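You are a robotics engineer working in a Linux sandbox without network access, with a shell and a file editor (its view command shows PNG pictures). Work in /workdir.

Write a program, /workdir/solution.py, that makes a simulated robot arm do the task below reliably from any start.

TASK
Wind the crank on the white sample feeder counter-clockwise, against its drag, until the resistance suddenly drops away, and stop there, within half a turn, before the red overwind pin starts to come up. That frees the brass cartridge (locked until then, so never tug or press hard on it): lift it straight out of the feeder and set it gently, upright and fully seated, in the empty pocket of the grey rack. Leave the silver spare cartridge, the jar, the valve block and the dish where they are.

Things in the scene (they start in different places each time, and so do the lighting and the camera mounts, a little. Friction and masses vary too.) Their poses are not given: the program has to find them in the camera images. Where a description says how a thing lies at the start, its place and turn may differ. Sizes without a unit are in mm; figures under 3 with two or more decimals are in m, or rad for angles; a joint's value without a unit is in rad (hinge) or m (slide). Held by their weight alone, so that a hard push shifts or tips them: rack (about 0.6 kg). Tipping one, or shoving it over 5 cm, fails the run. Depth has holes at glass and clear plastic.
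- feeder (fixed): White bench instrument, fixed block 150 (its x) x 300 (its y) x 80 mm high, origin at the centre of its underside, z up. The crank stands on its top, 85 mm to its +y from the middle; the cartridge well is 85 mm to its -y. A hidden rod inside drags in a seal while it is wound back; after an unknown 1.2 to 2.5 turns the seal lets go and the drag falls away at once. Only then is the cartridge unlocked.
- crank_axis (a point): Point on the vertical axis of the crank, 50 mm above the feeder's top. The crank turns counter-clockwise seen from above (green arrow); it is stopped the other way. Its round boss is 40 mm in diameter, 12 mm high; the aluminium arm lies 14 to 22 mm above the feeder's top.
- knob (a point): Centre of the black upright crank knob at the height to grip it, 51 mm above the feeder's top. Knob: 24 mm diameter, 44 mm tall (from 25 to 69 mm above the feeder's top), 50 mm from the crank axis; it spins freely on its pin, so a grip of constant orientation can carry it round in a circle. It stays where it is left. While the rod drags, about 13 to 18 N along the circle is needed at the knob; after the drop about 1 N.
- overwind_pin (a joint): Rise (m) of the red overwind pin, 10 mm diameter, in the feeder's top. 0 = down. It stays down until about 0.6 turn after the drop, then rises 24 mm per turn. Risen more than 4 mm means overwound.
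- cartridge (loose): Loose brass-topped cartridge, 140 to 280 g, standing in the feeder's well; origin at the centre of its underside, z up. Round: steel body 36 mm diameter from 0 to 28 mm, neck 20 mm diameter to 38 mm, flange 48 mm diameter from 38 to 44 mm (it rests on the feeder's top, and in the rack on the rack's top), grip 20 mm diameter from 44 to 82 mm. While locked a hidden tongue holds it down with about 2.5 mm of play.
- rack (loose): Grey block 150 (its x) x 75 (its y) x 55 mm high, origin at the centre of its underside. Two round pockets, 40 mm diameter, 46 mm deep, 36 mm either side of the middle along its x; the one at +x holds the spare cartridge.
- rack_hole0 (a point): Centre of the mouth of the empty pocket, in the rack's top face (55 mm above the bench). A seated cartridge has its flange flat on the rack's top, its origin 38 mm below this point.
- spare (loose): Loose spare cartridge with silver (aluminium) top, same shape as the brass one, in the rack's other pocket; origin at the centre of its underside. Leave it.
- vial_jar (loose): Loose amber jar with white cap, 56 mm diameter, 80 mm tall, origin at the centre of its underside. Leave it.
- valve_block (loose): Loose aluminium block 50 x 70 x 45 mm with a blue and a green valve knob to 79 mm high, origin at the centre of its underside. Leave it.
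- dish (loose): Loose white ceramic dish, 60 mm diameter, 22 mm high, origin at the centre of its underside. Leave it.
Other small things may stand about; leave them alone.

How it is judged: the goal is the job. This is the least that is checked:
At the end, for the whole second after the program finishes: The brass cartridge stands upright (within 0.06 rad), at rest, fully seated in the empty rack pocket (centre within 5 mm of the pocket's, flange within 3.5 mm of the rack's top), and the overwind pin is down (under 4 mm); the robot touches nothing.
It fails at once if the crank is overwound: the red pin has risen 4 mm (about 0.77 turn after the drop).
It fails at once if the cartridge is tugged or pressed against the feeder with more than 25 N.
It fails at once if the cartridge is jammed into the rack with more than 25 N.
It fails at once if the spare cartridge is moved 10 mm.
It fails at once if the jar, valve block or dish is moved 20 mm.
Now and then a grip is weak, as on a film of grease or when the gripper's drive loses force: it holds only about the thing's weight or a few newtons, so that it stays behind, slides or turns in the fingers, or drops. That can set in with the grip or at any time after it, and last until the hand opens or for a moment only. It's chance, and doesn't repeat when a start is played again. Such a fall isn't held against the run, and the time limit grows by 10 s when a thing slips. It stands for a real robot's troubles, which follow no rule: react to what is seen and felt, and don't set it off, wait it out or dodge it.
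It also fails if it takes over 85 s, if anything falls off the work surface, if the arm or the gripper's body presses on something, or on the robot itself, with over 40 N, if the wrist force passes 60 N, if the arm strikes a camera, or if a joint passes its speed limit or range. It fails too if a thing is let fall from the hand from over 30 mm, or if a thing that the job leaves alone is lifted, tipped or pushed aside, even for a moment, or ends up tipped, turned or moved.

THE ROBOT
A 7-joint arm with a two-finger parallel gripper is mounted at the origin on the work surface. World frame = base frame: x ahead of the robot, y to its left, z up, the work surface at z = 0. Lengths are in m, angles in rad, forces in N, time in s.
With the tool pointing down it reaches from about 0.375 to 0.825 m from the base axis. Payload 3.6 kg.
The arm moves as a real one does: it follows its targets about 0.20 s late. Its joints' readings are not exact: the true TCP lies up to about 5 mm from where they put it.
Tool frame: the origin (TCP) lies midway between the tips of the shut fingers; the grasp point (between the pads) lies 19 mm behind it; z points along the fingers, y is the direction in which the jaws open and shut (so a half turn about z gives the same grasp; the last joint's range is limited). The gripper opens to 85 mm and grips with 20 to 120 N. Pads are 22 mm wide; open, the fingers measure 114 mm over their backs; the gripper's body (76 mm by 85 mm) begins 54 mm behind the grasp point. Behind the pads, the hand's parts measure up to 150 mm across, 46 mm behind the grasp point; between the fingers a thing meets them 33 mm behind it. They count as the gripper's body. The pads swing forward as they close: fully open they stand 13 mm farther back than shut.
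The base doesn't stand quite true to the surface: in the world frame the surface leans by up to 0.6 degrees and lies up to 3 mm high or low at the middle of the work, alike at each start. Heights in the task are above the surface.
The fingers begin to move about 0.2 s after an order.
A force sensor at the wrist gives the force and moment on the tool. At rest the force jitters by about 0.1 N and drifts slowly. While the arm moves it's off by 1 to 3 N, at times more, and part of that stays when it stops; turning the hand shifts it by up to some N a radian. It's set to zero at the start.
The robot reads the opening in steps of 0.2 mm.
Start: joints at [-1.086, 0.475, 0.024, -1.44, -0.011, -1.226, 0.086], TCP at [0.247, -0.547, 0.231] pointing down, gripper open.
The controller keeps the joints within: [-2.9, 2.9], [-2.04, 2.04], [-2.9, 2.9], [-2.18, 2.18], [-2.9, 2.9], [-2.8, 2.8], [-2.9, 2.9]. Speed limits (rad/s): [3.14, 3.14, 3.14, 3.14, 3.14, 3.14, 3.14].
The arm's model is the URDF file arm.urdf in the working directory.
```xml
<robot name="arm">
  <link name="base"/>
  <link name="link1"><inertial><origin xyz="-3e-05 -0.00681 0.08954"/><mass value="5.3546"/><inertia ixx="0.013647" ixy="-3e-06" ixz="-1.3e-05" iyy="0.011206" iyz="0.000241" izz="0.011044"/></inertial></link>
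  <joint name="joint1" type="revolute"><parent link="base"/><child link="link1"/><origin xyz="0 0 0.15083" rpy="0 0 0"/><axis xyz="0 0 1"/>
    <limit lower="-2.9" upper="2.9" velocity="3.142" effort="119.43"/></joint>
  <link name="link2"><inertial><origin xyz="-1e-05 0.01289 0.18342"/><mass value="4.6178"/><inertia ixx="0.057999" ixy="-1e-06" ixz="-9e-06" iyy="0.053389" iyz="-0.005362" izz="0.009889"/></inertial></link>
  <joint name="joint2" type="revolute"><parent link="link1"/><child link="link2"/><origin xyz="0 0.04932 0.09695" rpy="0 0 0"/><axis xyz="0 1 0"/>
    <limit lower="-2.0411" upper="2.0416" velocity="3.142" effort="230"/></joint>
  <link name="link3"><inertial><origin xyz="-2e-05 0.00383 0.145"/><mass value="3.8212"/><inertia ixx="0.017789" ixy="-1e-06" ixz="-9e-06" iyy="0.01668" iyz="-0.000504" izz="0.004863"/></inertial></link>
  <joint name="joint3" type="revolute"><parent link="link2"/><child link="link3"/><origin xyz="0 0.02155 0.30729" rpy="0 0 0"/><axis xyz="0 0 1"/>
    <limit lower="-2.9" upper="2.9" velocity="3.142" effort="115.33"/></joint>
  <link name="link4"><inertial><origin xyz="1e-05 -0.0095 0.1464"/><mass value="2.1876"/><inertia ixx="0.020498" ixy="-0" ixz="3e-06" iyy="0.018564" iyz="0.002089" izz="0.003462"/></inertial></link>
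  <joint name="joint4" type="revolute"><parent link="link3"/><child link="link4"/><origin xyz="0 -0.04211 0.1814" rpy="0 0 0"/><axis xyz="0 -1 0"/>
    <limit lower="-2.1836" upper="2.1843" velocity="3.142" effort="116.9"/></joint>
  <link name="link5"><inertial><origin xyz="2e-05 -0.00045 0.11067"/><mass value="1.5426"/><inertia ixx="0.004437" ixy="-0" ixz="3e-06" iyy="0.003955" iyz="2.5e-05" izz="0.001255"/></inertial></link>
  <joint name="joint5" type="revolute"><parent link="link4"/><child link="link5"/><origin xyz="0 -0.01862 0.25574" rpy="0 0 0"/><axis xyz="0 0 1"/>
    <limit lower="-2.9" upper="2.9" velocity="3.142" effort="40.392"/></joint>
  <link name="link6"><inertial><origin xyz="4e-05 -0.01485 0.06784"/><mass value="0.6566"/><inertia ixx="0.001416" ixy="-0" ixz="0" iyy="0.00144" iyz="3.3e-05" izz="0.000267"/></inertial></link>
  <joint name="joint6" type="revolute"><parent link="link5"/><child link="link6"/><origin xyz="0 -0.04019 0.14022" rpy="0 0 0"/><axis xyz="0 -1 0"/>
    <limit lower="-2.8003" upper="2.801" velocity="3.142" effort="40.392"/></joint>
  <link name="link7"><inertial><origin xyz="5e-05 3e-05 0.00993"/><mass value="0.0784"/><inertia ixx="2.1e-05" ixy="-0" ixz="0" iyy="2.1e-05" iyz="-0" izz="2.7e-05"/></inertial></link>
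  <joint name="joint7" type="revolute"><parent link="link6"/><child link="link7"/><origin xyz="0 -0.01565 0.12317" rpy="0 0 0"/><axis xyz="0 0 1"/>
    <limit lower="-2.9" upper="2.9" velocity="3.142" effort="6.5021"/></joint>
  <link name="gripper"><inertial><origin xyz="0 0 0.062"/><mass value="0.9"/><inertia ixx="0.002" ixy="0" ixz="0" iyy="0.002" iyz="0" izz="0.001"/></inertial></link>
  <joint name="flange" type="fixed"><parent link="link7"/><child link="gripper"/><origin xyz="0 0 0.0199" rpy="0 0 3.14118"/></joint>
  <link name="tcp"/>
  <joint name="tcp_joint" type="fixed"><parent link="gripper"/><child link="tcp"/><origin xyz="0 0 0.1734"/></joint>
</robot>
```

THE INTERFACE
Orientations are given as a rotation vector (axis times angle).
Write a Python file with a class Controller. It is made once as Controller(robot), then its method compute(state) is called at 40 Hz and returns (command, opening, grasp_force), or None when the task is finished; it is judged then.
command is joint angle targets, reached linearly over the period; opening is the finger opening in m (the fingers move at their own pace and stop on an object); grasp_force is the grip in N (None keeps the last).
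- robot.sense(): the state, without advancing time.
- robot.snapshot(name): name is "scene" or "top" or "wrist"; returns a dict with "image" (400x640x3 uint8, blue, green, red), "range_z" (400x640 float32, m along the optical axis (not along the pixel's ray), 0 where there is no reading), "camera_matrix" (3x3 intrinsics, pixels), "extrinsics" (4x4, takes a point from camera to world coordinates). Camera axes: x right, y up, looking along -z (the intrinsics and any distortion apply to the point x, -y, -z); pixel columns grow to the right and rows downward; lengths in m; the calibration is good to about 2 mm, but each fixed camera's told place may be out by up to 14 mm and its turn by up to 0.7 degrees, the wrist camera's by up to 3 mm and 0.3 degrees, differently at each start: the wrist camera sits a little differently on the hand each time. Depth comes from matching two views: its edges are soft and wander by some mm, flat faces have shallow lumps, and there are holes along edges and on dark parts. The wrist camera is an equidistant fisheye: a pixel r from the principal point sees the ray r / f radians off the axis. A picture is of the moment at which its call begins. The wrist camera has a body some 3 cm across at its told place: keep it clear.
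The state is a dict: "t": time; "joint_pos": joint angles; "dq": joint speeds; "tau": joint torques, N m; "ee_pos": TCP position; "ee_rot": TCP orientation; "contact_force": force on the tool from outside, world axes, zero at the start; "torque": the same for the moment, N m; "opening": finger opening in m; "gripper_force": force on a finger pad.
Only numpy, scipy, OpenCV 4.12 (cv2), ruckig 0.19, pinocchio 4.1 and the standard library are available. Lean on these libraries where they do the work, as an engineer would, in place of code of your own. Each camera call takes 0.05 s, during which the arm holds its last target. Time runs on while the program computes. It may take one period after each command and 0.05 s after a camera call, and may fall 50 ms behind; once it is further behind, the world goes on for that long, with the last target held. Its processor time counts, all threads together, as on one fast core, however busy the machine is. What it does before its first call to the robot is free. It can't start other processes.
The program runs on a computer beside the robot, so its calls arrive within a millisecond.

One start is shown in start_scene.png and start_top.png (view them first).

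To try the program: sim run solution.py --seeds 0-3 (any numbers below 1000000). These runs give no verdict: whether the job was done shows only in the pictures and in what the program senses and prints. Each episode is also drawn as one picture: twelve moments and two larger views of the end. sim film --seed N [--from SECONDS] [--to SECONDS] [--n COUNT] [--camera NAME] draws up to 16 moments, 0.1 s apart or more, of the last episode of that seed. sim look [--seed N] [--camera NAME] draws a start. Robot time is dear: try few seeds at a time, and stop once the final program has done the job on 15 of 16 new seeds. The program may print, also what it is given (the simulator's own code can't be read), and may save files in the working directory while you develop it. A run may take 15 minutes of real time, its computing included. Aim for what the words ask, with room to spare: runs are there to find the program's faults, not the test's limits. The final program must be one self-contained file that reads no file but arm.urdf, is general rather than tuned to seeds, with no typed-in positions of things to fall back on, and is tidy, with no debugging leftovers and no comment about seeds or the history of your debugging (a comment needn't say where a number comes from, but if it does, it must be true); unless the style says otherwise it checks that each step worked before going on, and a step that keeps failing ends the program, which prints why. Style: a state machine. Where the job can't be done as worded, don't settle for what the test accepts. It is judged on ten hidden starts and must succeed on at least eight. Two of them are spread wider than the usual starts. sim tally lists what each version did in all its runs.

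View /workdir/start_scene.png

View /workdir/start_top.png

```bash
cd /workdir; ls -la; sim --help; sim run --help; nproc; python3 -V; cat arm.urdf | head -50
```

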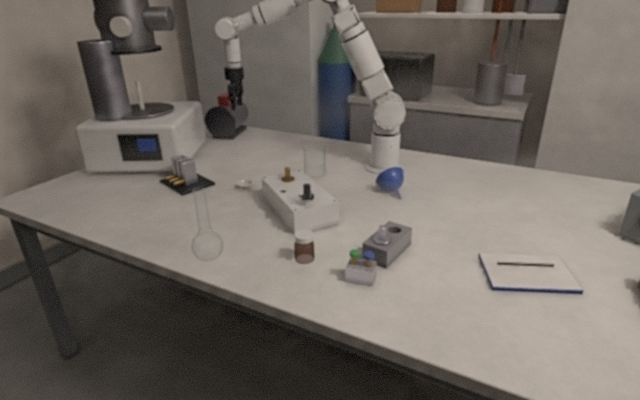

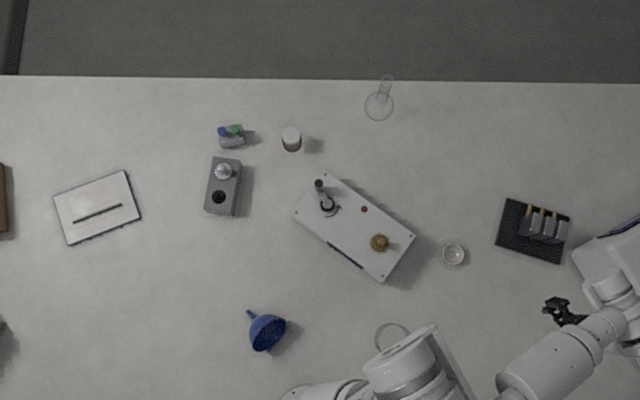

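```text
total 652
drwxr-xr-x  3 agent agent   4096 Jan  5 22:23 .
drwxr-xr-x 23 root  root    4096 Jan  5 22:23 ..
-rw-r--r--  1 agent agent   3479 Jan  1  1970 arm.urdf
drwxr-xr-x  2 agent agent   4096 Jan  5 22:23 pics
-rw-r--r--  1 agent agent 321134 Jan  1  1970 start_scene.png
-rw-r--r--  1 agent agent 326528 Jan  1  1970 start_top.png
usage: sim [-h] {run,look,film,tally} ...

positional arguments:
  {run,look,film,tally}

options:
  -h, --help            show this help message and exit
usage: sim run [-h] [--seeds SEEDS] [--film] program

positional arguments:
  program

options:
  -h, --help     show this help message and exit
  --seeds SEEDS
  --film
4
Python 3.13.15
<robot name="arm">
  <link name="base"/>
  <link name="link1"><inertial><origin xyz="-3e-05 -0.00681 0.08954"/><mass value="5.3546"/><inertia ixx="0.013647" ixy="-3e-06" ixz="-1.3e-05" iyy="0.011206" iyz="0.000241" izz="0.011044"/></inertial></link>
  <joint name="joint1" type="revolute"><parent link="base"/><child link="link1"/><origin xyz="0 0 0.15083" rpy="0 0 0"/><axis xyz="0 0 1"/>
    <limit lower="-2.9" upper="2.9" velocity="3.142" effort="119.43"/></joint>
  <link name="link2"><inertial><origin xyz="-1e-05 0.01289 0.18342"/><mass value="4.6178"/><inertia ixx="0.057999" ixy="-1e-06" ixz="-9e-06" iyy="0.053389" iyz="-0.005362" izz="0.009889"/></inertial></link>
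  <joint name="joint2" type="revolute"><parent link="link1"/><child link="link2"/><origin xyz="0 0.04932 0.09695" rpy="0 0 0"/><axis xyz="0 1 0"/>
    <limit lower="-2.0411" upper="2.0416" velocity="3.142" effort="230"/></joint>
  <link name="link3"><inertial><origin xyz="-2e-05 0.00383 0.145"/><mass value="3.8212"/><inertia ixx="0.017789" ixy="-1e-06" ixz="-9e-06" iyy="0.01668" iyz="-0.000504" izz="0.004863"/></inertial></link>
  <joint name="joint3" type="revolute"><parent link="link2"/><child link="link3"/><origin xyz="0 0.02155 0.30729" rpy="0 0 0"/><axis xyz="0 0 1"/>
    <limit lower="-2.9" upper="2.9" velocity="3.142" effort="115.33"/></joint>
  <link name="link4"><inertial><origin xyz="1e-05 -0.0095 0.1464"/><mass value="2.1876"/><inertia ixx="0.020498" ixy="-0" ixz="3e-06" iyy="0.018564" iyz="0.002089" izz="0.003462"/></inertial></link>
  <joint name="joint4" type="revolute"><parent link="link3"/><child link="link4"/><origin xyz="0 -0.04211 0.1814" rpy="0 0 0"/><axis xyz="0 -1 0"/>
    <limit lower="-2.1836" upper="2.1843" velocity="3.142" effort="116.9"/></joint>
  <link name="link5"><inertial><origin xyz="2e-05 -0.00045 0.11067"/><mass value="1.5426"/><inertia ixx="0.004437" ixy="-0" ixz="3e-06" iyy="0.003955" iyz="2.5e-05" izz="0.001255"/></inertial></link>
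  <joint name="joint5" type="revolute"><parent link="link4"/><child link="link5"/><origin xyz="0 -0.01862 0.25574" rpy="0 0 0"/><axis xyz="0 0 1"/>
    <limit lower="-2.9" upper="2.9" velocity="3.142" effort="40.392"/></joint>
  <link name="link6"><inertial><origin xyz="4e-05 -0.01485 0.06784"/><mass value="0.6566"/><inertia ixx="0.001416" ixy="-0" ixz="0" iyy="0.00144" iyz="3.3e-05" izz="0.000267"/></inertial></link>
  <joint name="joint6" type="revolute"><parent link="link5"/><child link="link6"/><origin xyz="0 -0.04019 0.14022" rpy="0 0 0"/><axis xyz="0 -1 0"/>
    <limit lower="-2.8003" upper="2.801" velocity="3.142" effort="40.392"/></joint>
  <link name="link7"><inertial><origin xyz="5e-05 3e-05 0.00993"/><mass value="0.0784"/><inertia ixx="2.1e-05" ixy="-0" ixz="0" iyy="2.1e-05" iyz="-0" izz="2.7e-05"/></inertial></link>
  <joint name="joint7" type="revolute"><parent link="link6"/><child link="link7"/><origin xyz="0 -0.01565 0.12317" rpy="0 0 0"/><axis xyz="0 0 1"/>
    <limit lower="-2.9" upper="2.9" velocity="3.142" effort="6.5021"/></joint>
  <link name="gripper"><inertial><origin xyz="0 0 0.062"/><mass value="0.9"/><inertia ixx="0.002" ixy="0" ixz="0" iyy="0.002" iyz="0" izz="0.001"/></inertial></link>
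  <joint name="flange" type="fixed"><parent link="link7"/><child link="gripper"/><origin xyz="0 0 0.0199" rpy="0 0 3.14118"/></joint>
  <link name="tcp"/>
  <joint name="tcp_joint" type="fixed"><parent link="gripper"/><child link="tcp"/><origin xyz="0 0 0.1734"/></joint>
</robot>
```

```bash
cd /workdir; sim look --help; sim film --help; for s in 1 2 3 4 5 6; do sim look --seed $s --camera top; done; sim look --seed 1 --camera wrist; ls pics
```

```text
usage: sim look [-h] [--seed SEED] [--camera CAMERA]

options:
  -h, --help       show this help message and exit
  --seed SEED
  --camera CAMERA
usage: sim film [-h] [--seed SEED] [--from START] [--to STOP] [--n N]
                [--camera CAMERA]

options:
  -h, --help       show this help message and exit
  --seed SEED
  --from START
  --to STOP
  --n N
  --camera CAMERA
picture: /workdir/pics/look_1.png
picture: /workdir/pics/look_2.png
picture: /workdir/pics/look_3.png
picture: /workdir/pics/look_4.png
picture: /workdir/pics/look_5.png
picture: /workdir/pics/look_6.png
picture: /workdir/pics/look_7.png
look_1.png
look_2.png
look_3.png
look_4.png
look_5.png
look_6.png
look_7.png
```

```bash
cd /workdir; python3 -c "
import cv2,numpy as np
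I=[cv2.imread(f'pics/look_{i}.png') for i in range(1,8)]
print([i.shape for i in I])
cv2.imwrite('m.png',np.vstack([np.hstack(I[i:i+2]) for i in (0,2,4)]))"
```

View /workdir/m.png

View /workdir/pics/look_7.png

```text
[(400, 640, 3), (400, 640, 3), (400, 640, 3), (400, 640, 3), (400, 640, 3), (400, 640, 3), (400, 640, 3)]
```

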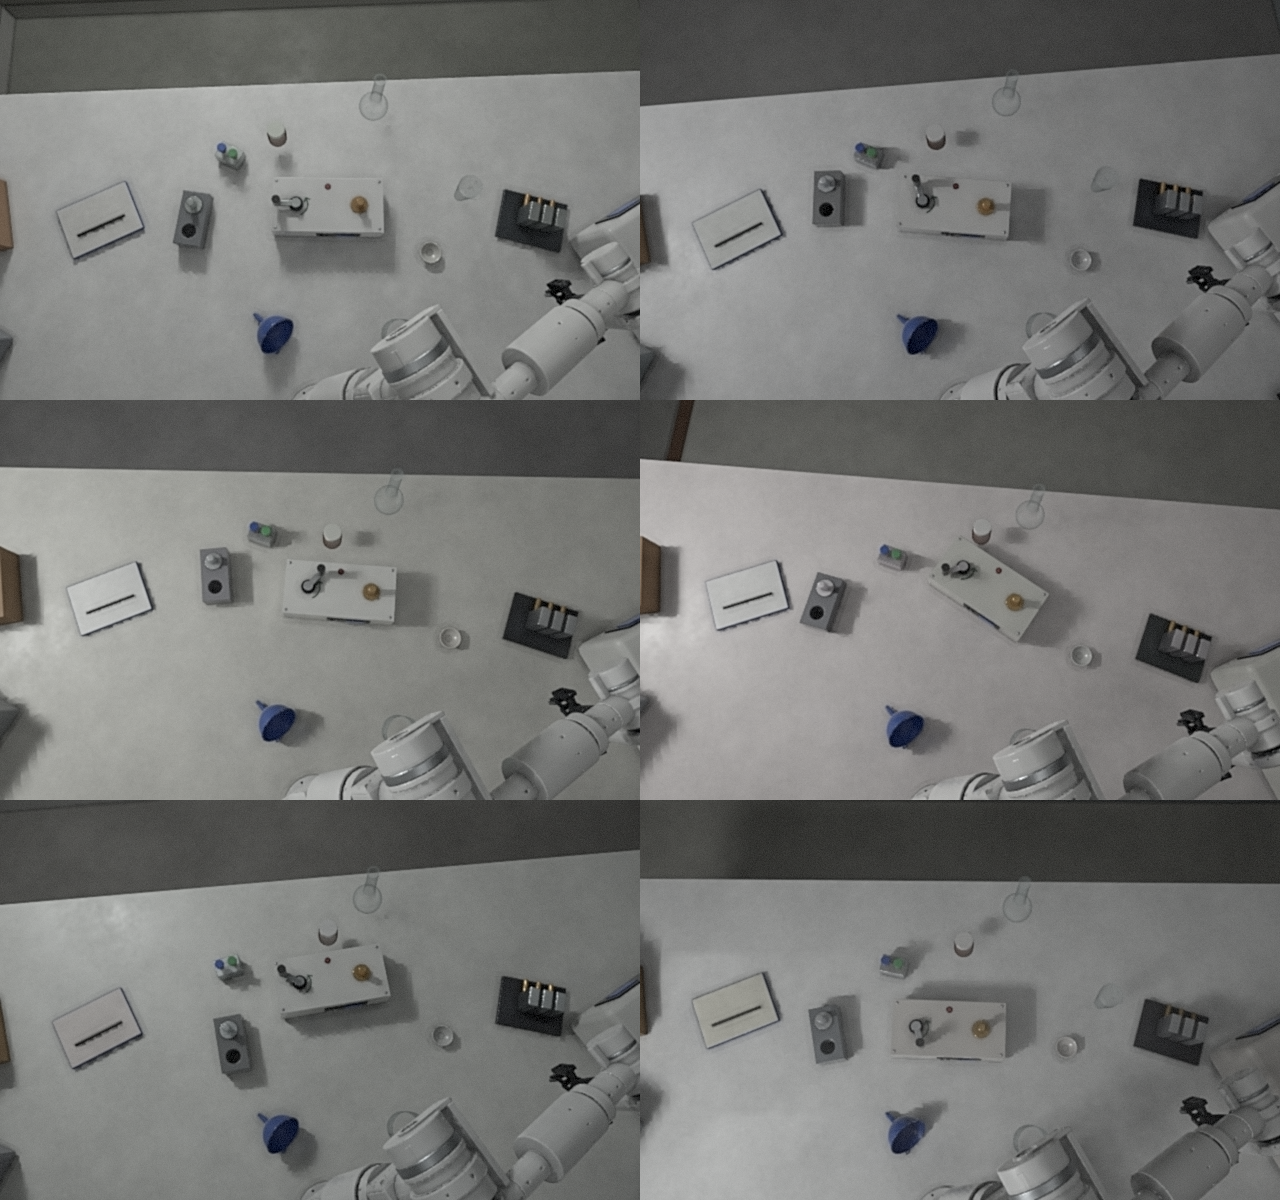

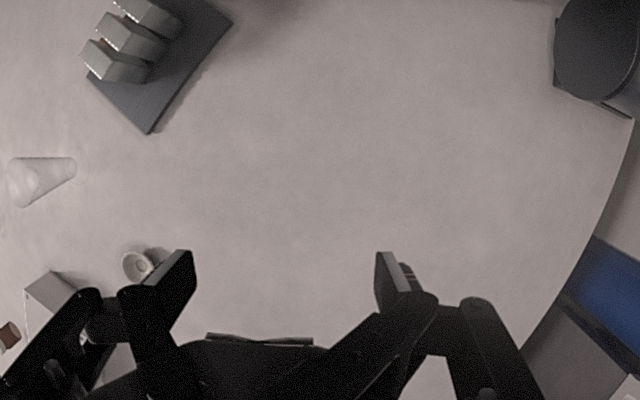

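```bash
cd /workdir; mkdir -p data; cat > probe0.py <<'E'
import numpy as np, pickle, os, glob
class Controller:
    def __init__(s, robot):
        s.r=robot
    def compute(s, st):
        d={n:s.r.snapshot(n) for n in ('top','scene','wrist')}
        d['top2']=s.r.snapshot('top')
        d['st']=st
        pickle.dump(d,open('data/start_%08d.pkl'%(int(d['top']['image'].sum())%10**8),'wb'))
        np.set_printoptions(precision=4,suppress=True)
        print(int(d['top']['image'].sum())%10**8, st)
        for n in ('top','scene','wrist'): print(n,{k:v for k,v in d[n].items() if k not in('image','range_z')})
        return None
E
sim run probe0.py --seeds 0-1; ls data pics
```

```text
seed 0: ran (1.5 s)
  peaks (forces smoothed over 0.04 s; joint_speed as a share of its limit): {'wrist_N': 0.01, 'joint_speed': 0.0}
  printed:
    48660 {'t': 0.0, 'joint_pos': array([-1.0854,  0.4755,  0.0265, -1.4404, -0.0082, -1.2266,  0.0853]), 'dq': array([-0.0011, -0.001 , -0.0011,  0.0007,  0.0008,  0.0022,  0.0002]), 'tau': array([ -0.3059, -48.0084,  -2.3142,  19.0636,  -1.2276,   0.1403,
             0.0055]), 'ee_pos': array([ 0.2495, -0.5454,  0.2309]), 'ee_rot': array([-2.6379,  1.6982, -0.0021]), 'contact_force': array([0., 0., 0.]), 'torque': array([-0.0017, -0.0011, -0.0025]), 'gripper_force': 0.0, 'opening': 0.085312}
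    top {'camera_matrix': array([[495.3028,   0.    , 316.3332],
           [  0.    , 495.3028, 200.6596],
           [  0.    ,   0.    ,   1.    ]]), 'extrinsics': array([[-0.0289,  0.978 , -0.2068,  0.2941],
           [-0.9995, -0.0302, -0.0028, -0.0265],
           [-0.009 ,  0.2066,  0.9784,  1.3657],
           [ 0.    ,  0.    ,  0.    ,  1.    ]])}
    scene {'camera_matrix': array([[430.3458,   0.    , 323.759 ],
           [  0.    , 430.3458, 196.6957],
           [  0.    ,   0.    ,   1.    ]]), 'extrinsics': array([[-0.5059, -0.3605,  0.7836,  1.5784],
           [ 0.8623, -0.2328,  0.4497,  0.5915],
           [ 0.0203,  0.9033,  0.4286,  0.6649],
           [ 0.    ,  0.    ,  0.    ,  1.    ]])}
    wrist {'camera_matrix': array([[316.3716,   0.    , 318.786 ],
           [  0.    , 316.3716, 199.9787],
           [  0.    ,   0.    ,   1.    ]]), 'extrinsics': array([[-0.9106,  0.3989,  0.1083,  0.2631],
           [-0.4133, -0.8764, -0.247 , -0.6136],
           [-0.0036, -0.2697,  0.9629,  0.3739],
           [ 0.    ,  0.    ,  0.    ,  1.    ]])}
seed 1: ran (1.5 s)
  peaks (forces smoothed over 0.04 s; joint_speed as a share of its limit): {'wrist_N': 0.01, 'joint_speed': 0.0}
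  printed:
    97276889 {'t': 0.0, 'joint_pos': array([-1.0854,  0.4756,  0.0265, -1.4404, -0.0082, -1.2266,  0.0853]), 'dq': array([-0.001 , -0.0005,  0.0014,  0.0018,  0.001 ,  0.0012,  0.0005]), 'tau': array([ -0.3051, -48.0024,  -2.3113,  19.0707,  -1.2223,   0.1425,
             0.0054]), 'ee_pos': array([ 0.2495, -0.5454,  0.2309]), 'ee_rot': array([-2.6379,  1.6982, -0.0021]), 'contact_force': array([0., 0., 0.]), 'torque': array([ 0.0025, -0.0057,  0.0017]), 'gripper_force': 0.0, 'opening': 0.085312}
    top {'camera_matrix': array([[495.3028,   0.    , 316.3332],
           [  0.    , 495.3028, 200.6596],
           [  0.    ,   0.    ,   1.    ]]), 'extrinsics': array([[-0.0374,  0.9761, -0.2143,  0.2668],
           [-0.9991, -0.041 , -0.0125, -0.013 ],
           [-0.021 ,  0.2136,  0.9767,  1.3805],
           [ 0.    ,  0.    ,  0.    ,  1.    ]])}
    scene {'camera_matrix': array([[430.3458,   0.    , 323.759 ],
           [  0.    , 430.3458, 196.6957],
           [  0.    ,   0.    ,   1.    ]]), 'extrinsics': array([[-0.4906, -0.3558,  0.7954,  1.5846],
           [ 0.8712, -0.2173,  0.4402,  0.5727],
           [ 0.0162,  0.9089,  0.4166,  0.6187],
           [ 0.    ,  0.    ,  0.    ,  1.    ]])}
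    wrist {'camera_matrix': array([[316.3716,   0.    , 318.786 ],
           [  0.    , 316.3716, 199.9787],
           [  0.    ,   0.    ,   1.    ]]), 'extrinsics': array([[-0.9106,  0.3989,  0.1083,  0.2631],
           [-0.4133, -0.8764, -0.247 , -0.6136],
           [-0.0036, -0.2697,  0.9629,  0.3739],
           [ 0.    ,  0.    ,  0.    ,  1.    ]])}
2 run
data:
start_00048660.pkl
start_97276889.pkl

pics:
look_1.png
look_2.png
look_3.png
look_4.png
look_5.png
look_6.png
look_7.png
```

```bash
cd /workdir; cat > v0.py <<'E'
import numpy as np,pickle,cv2,glob
from scipy.spatial.transform import Rotation as R
np.set_printoptions(precision=4,suppress=True)
def cloud(s,fish):
    K=s['camera_matrix'];v,u=np.mgrid[:400,:640]
    x=(u-K[0,2])/K[0,0];y=(v-K[1,2])/K[1,1]
    if fish:
        r=np.hypot(x,y)+1e-9;k=np.tan(r)/r;x=x*k;y=y*k
    z=s['range_z'];P=np.stack([x*z,-y*z,-z],-1);T=s['extrinsics']
    P=P@T[:3,:3].T+T[:3,3];P[z<=0]=np.nan
    return P
def hv(P,lo=-.02,hi=.16):
    h=cv2.applyColorMap(np.uint8(np.clip((np.nan_to_num(P[...,2])-lo)/(hi-lo),0,1)*255),cv2.COLORMAP_TURBO);h[np.isnan(P[...,2])]=0;return h
if __name__=='__main__':
  d=pickle.load(open('data/start_00048660.pkl','rb'))
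  cv2.imwrite('m.png',np.vstack([np.hstack([d[n]['image'],hv(cloud(d[n],n=='wrist'))]) for n in('top','scene','wrist')]))
  T=np.eye(4);T[:3,:3]=R.from_rotvec(d['st']['ee_rot']).as_matrix();T[:3,3]=d['st']['ee_pos']
  print(T);print(np.linalg.inv(T)@d['wrist']['extrinsics'])
  print(np.nanstd((cloud(d['top'],0)-cloud(d['top2'],0))[200:300,100:200,2]),np.nanstd(cloud(d['top'],0)[250:300,100:200,2]))
E
python3 v0.py
```

View /workdir/m.png

```text
[[ 0.414  -0.9103  0.0035  0.2495]
 [-0.9103 -0.414   0.0029 -0.5454]
 [-0.0012 -0.0044 -1.      0.2309]
 [ 0.      0.      0.      1.    ]]
[[-0.0008  0.9633  0.2685  0.0676]
 [ 1.      0.0009 -0.0005  0.0151]
 [-0.0007  0.2685 -0.9633 -0.1432]
 [ 0.      0.      0.      1.    ]]
0.00477553407494068 0.015550927155345212
```

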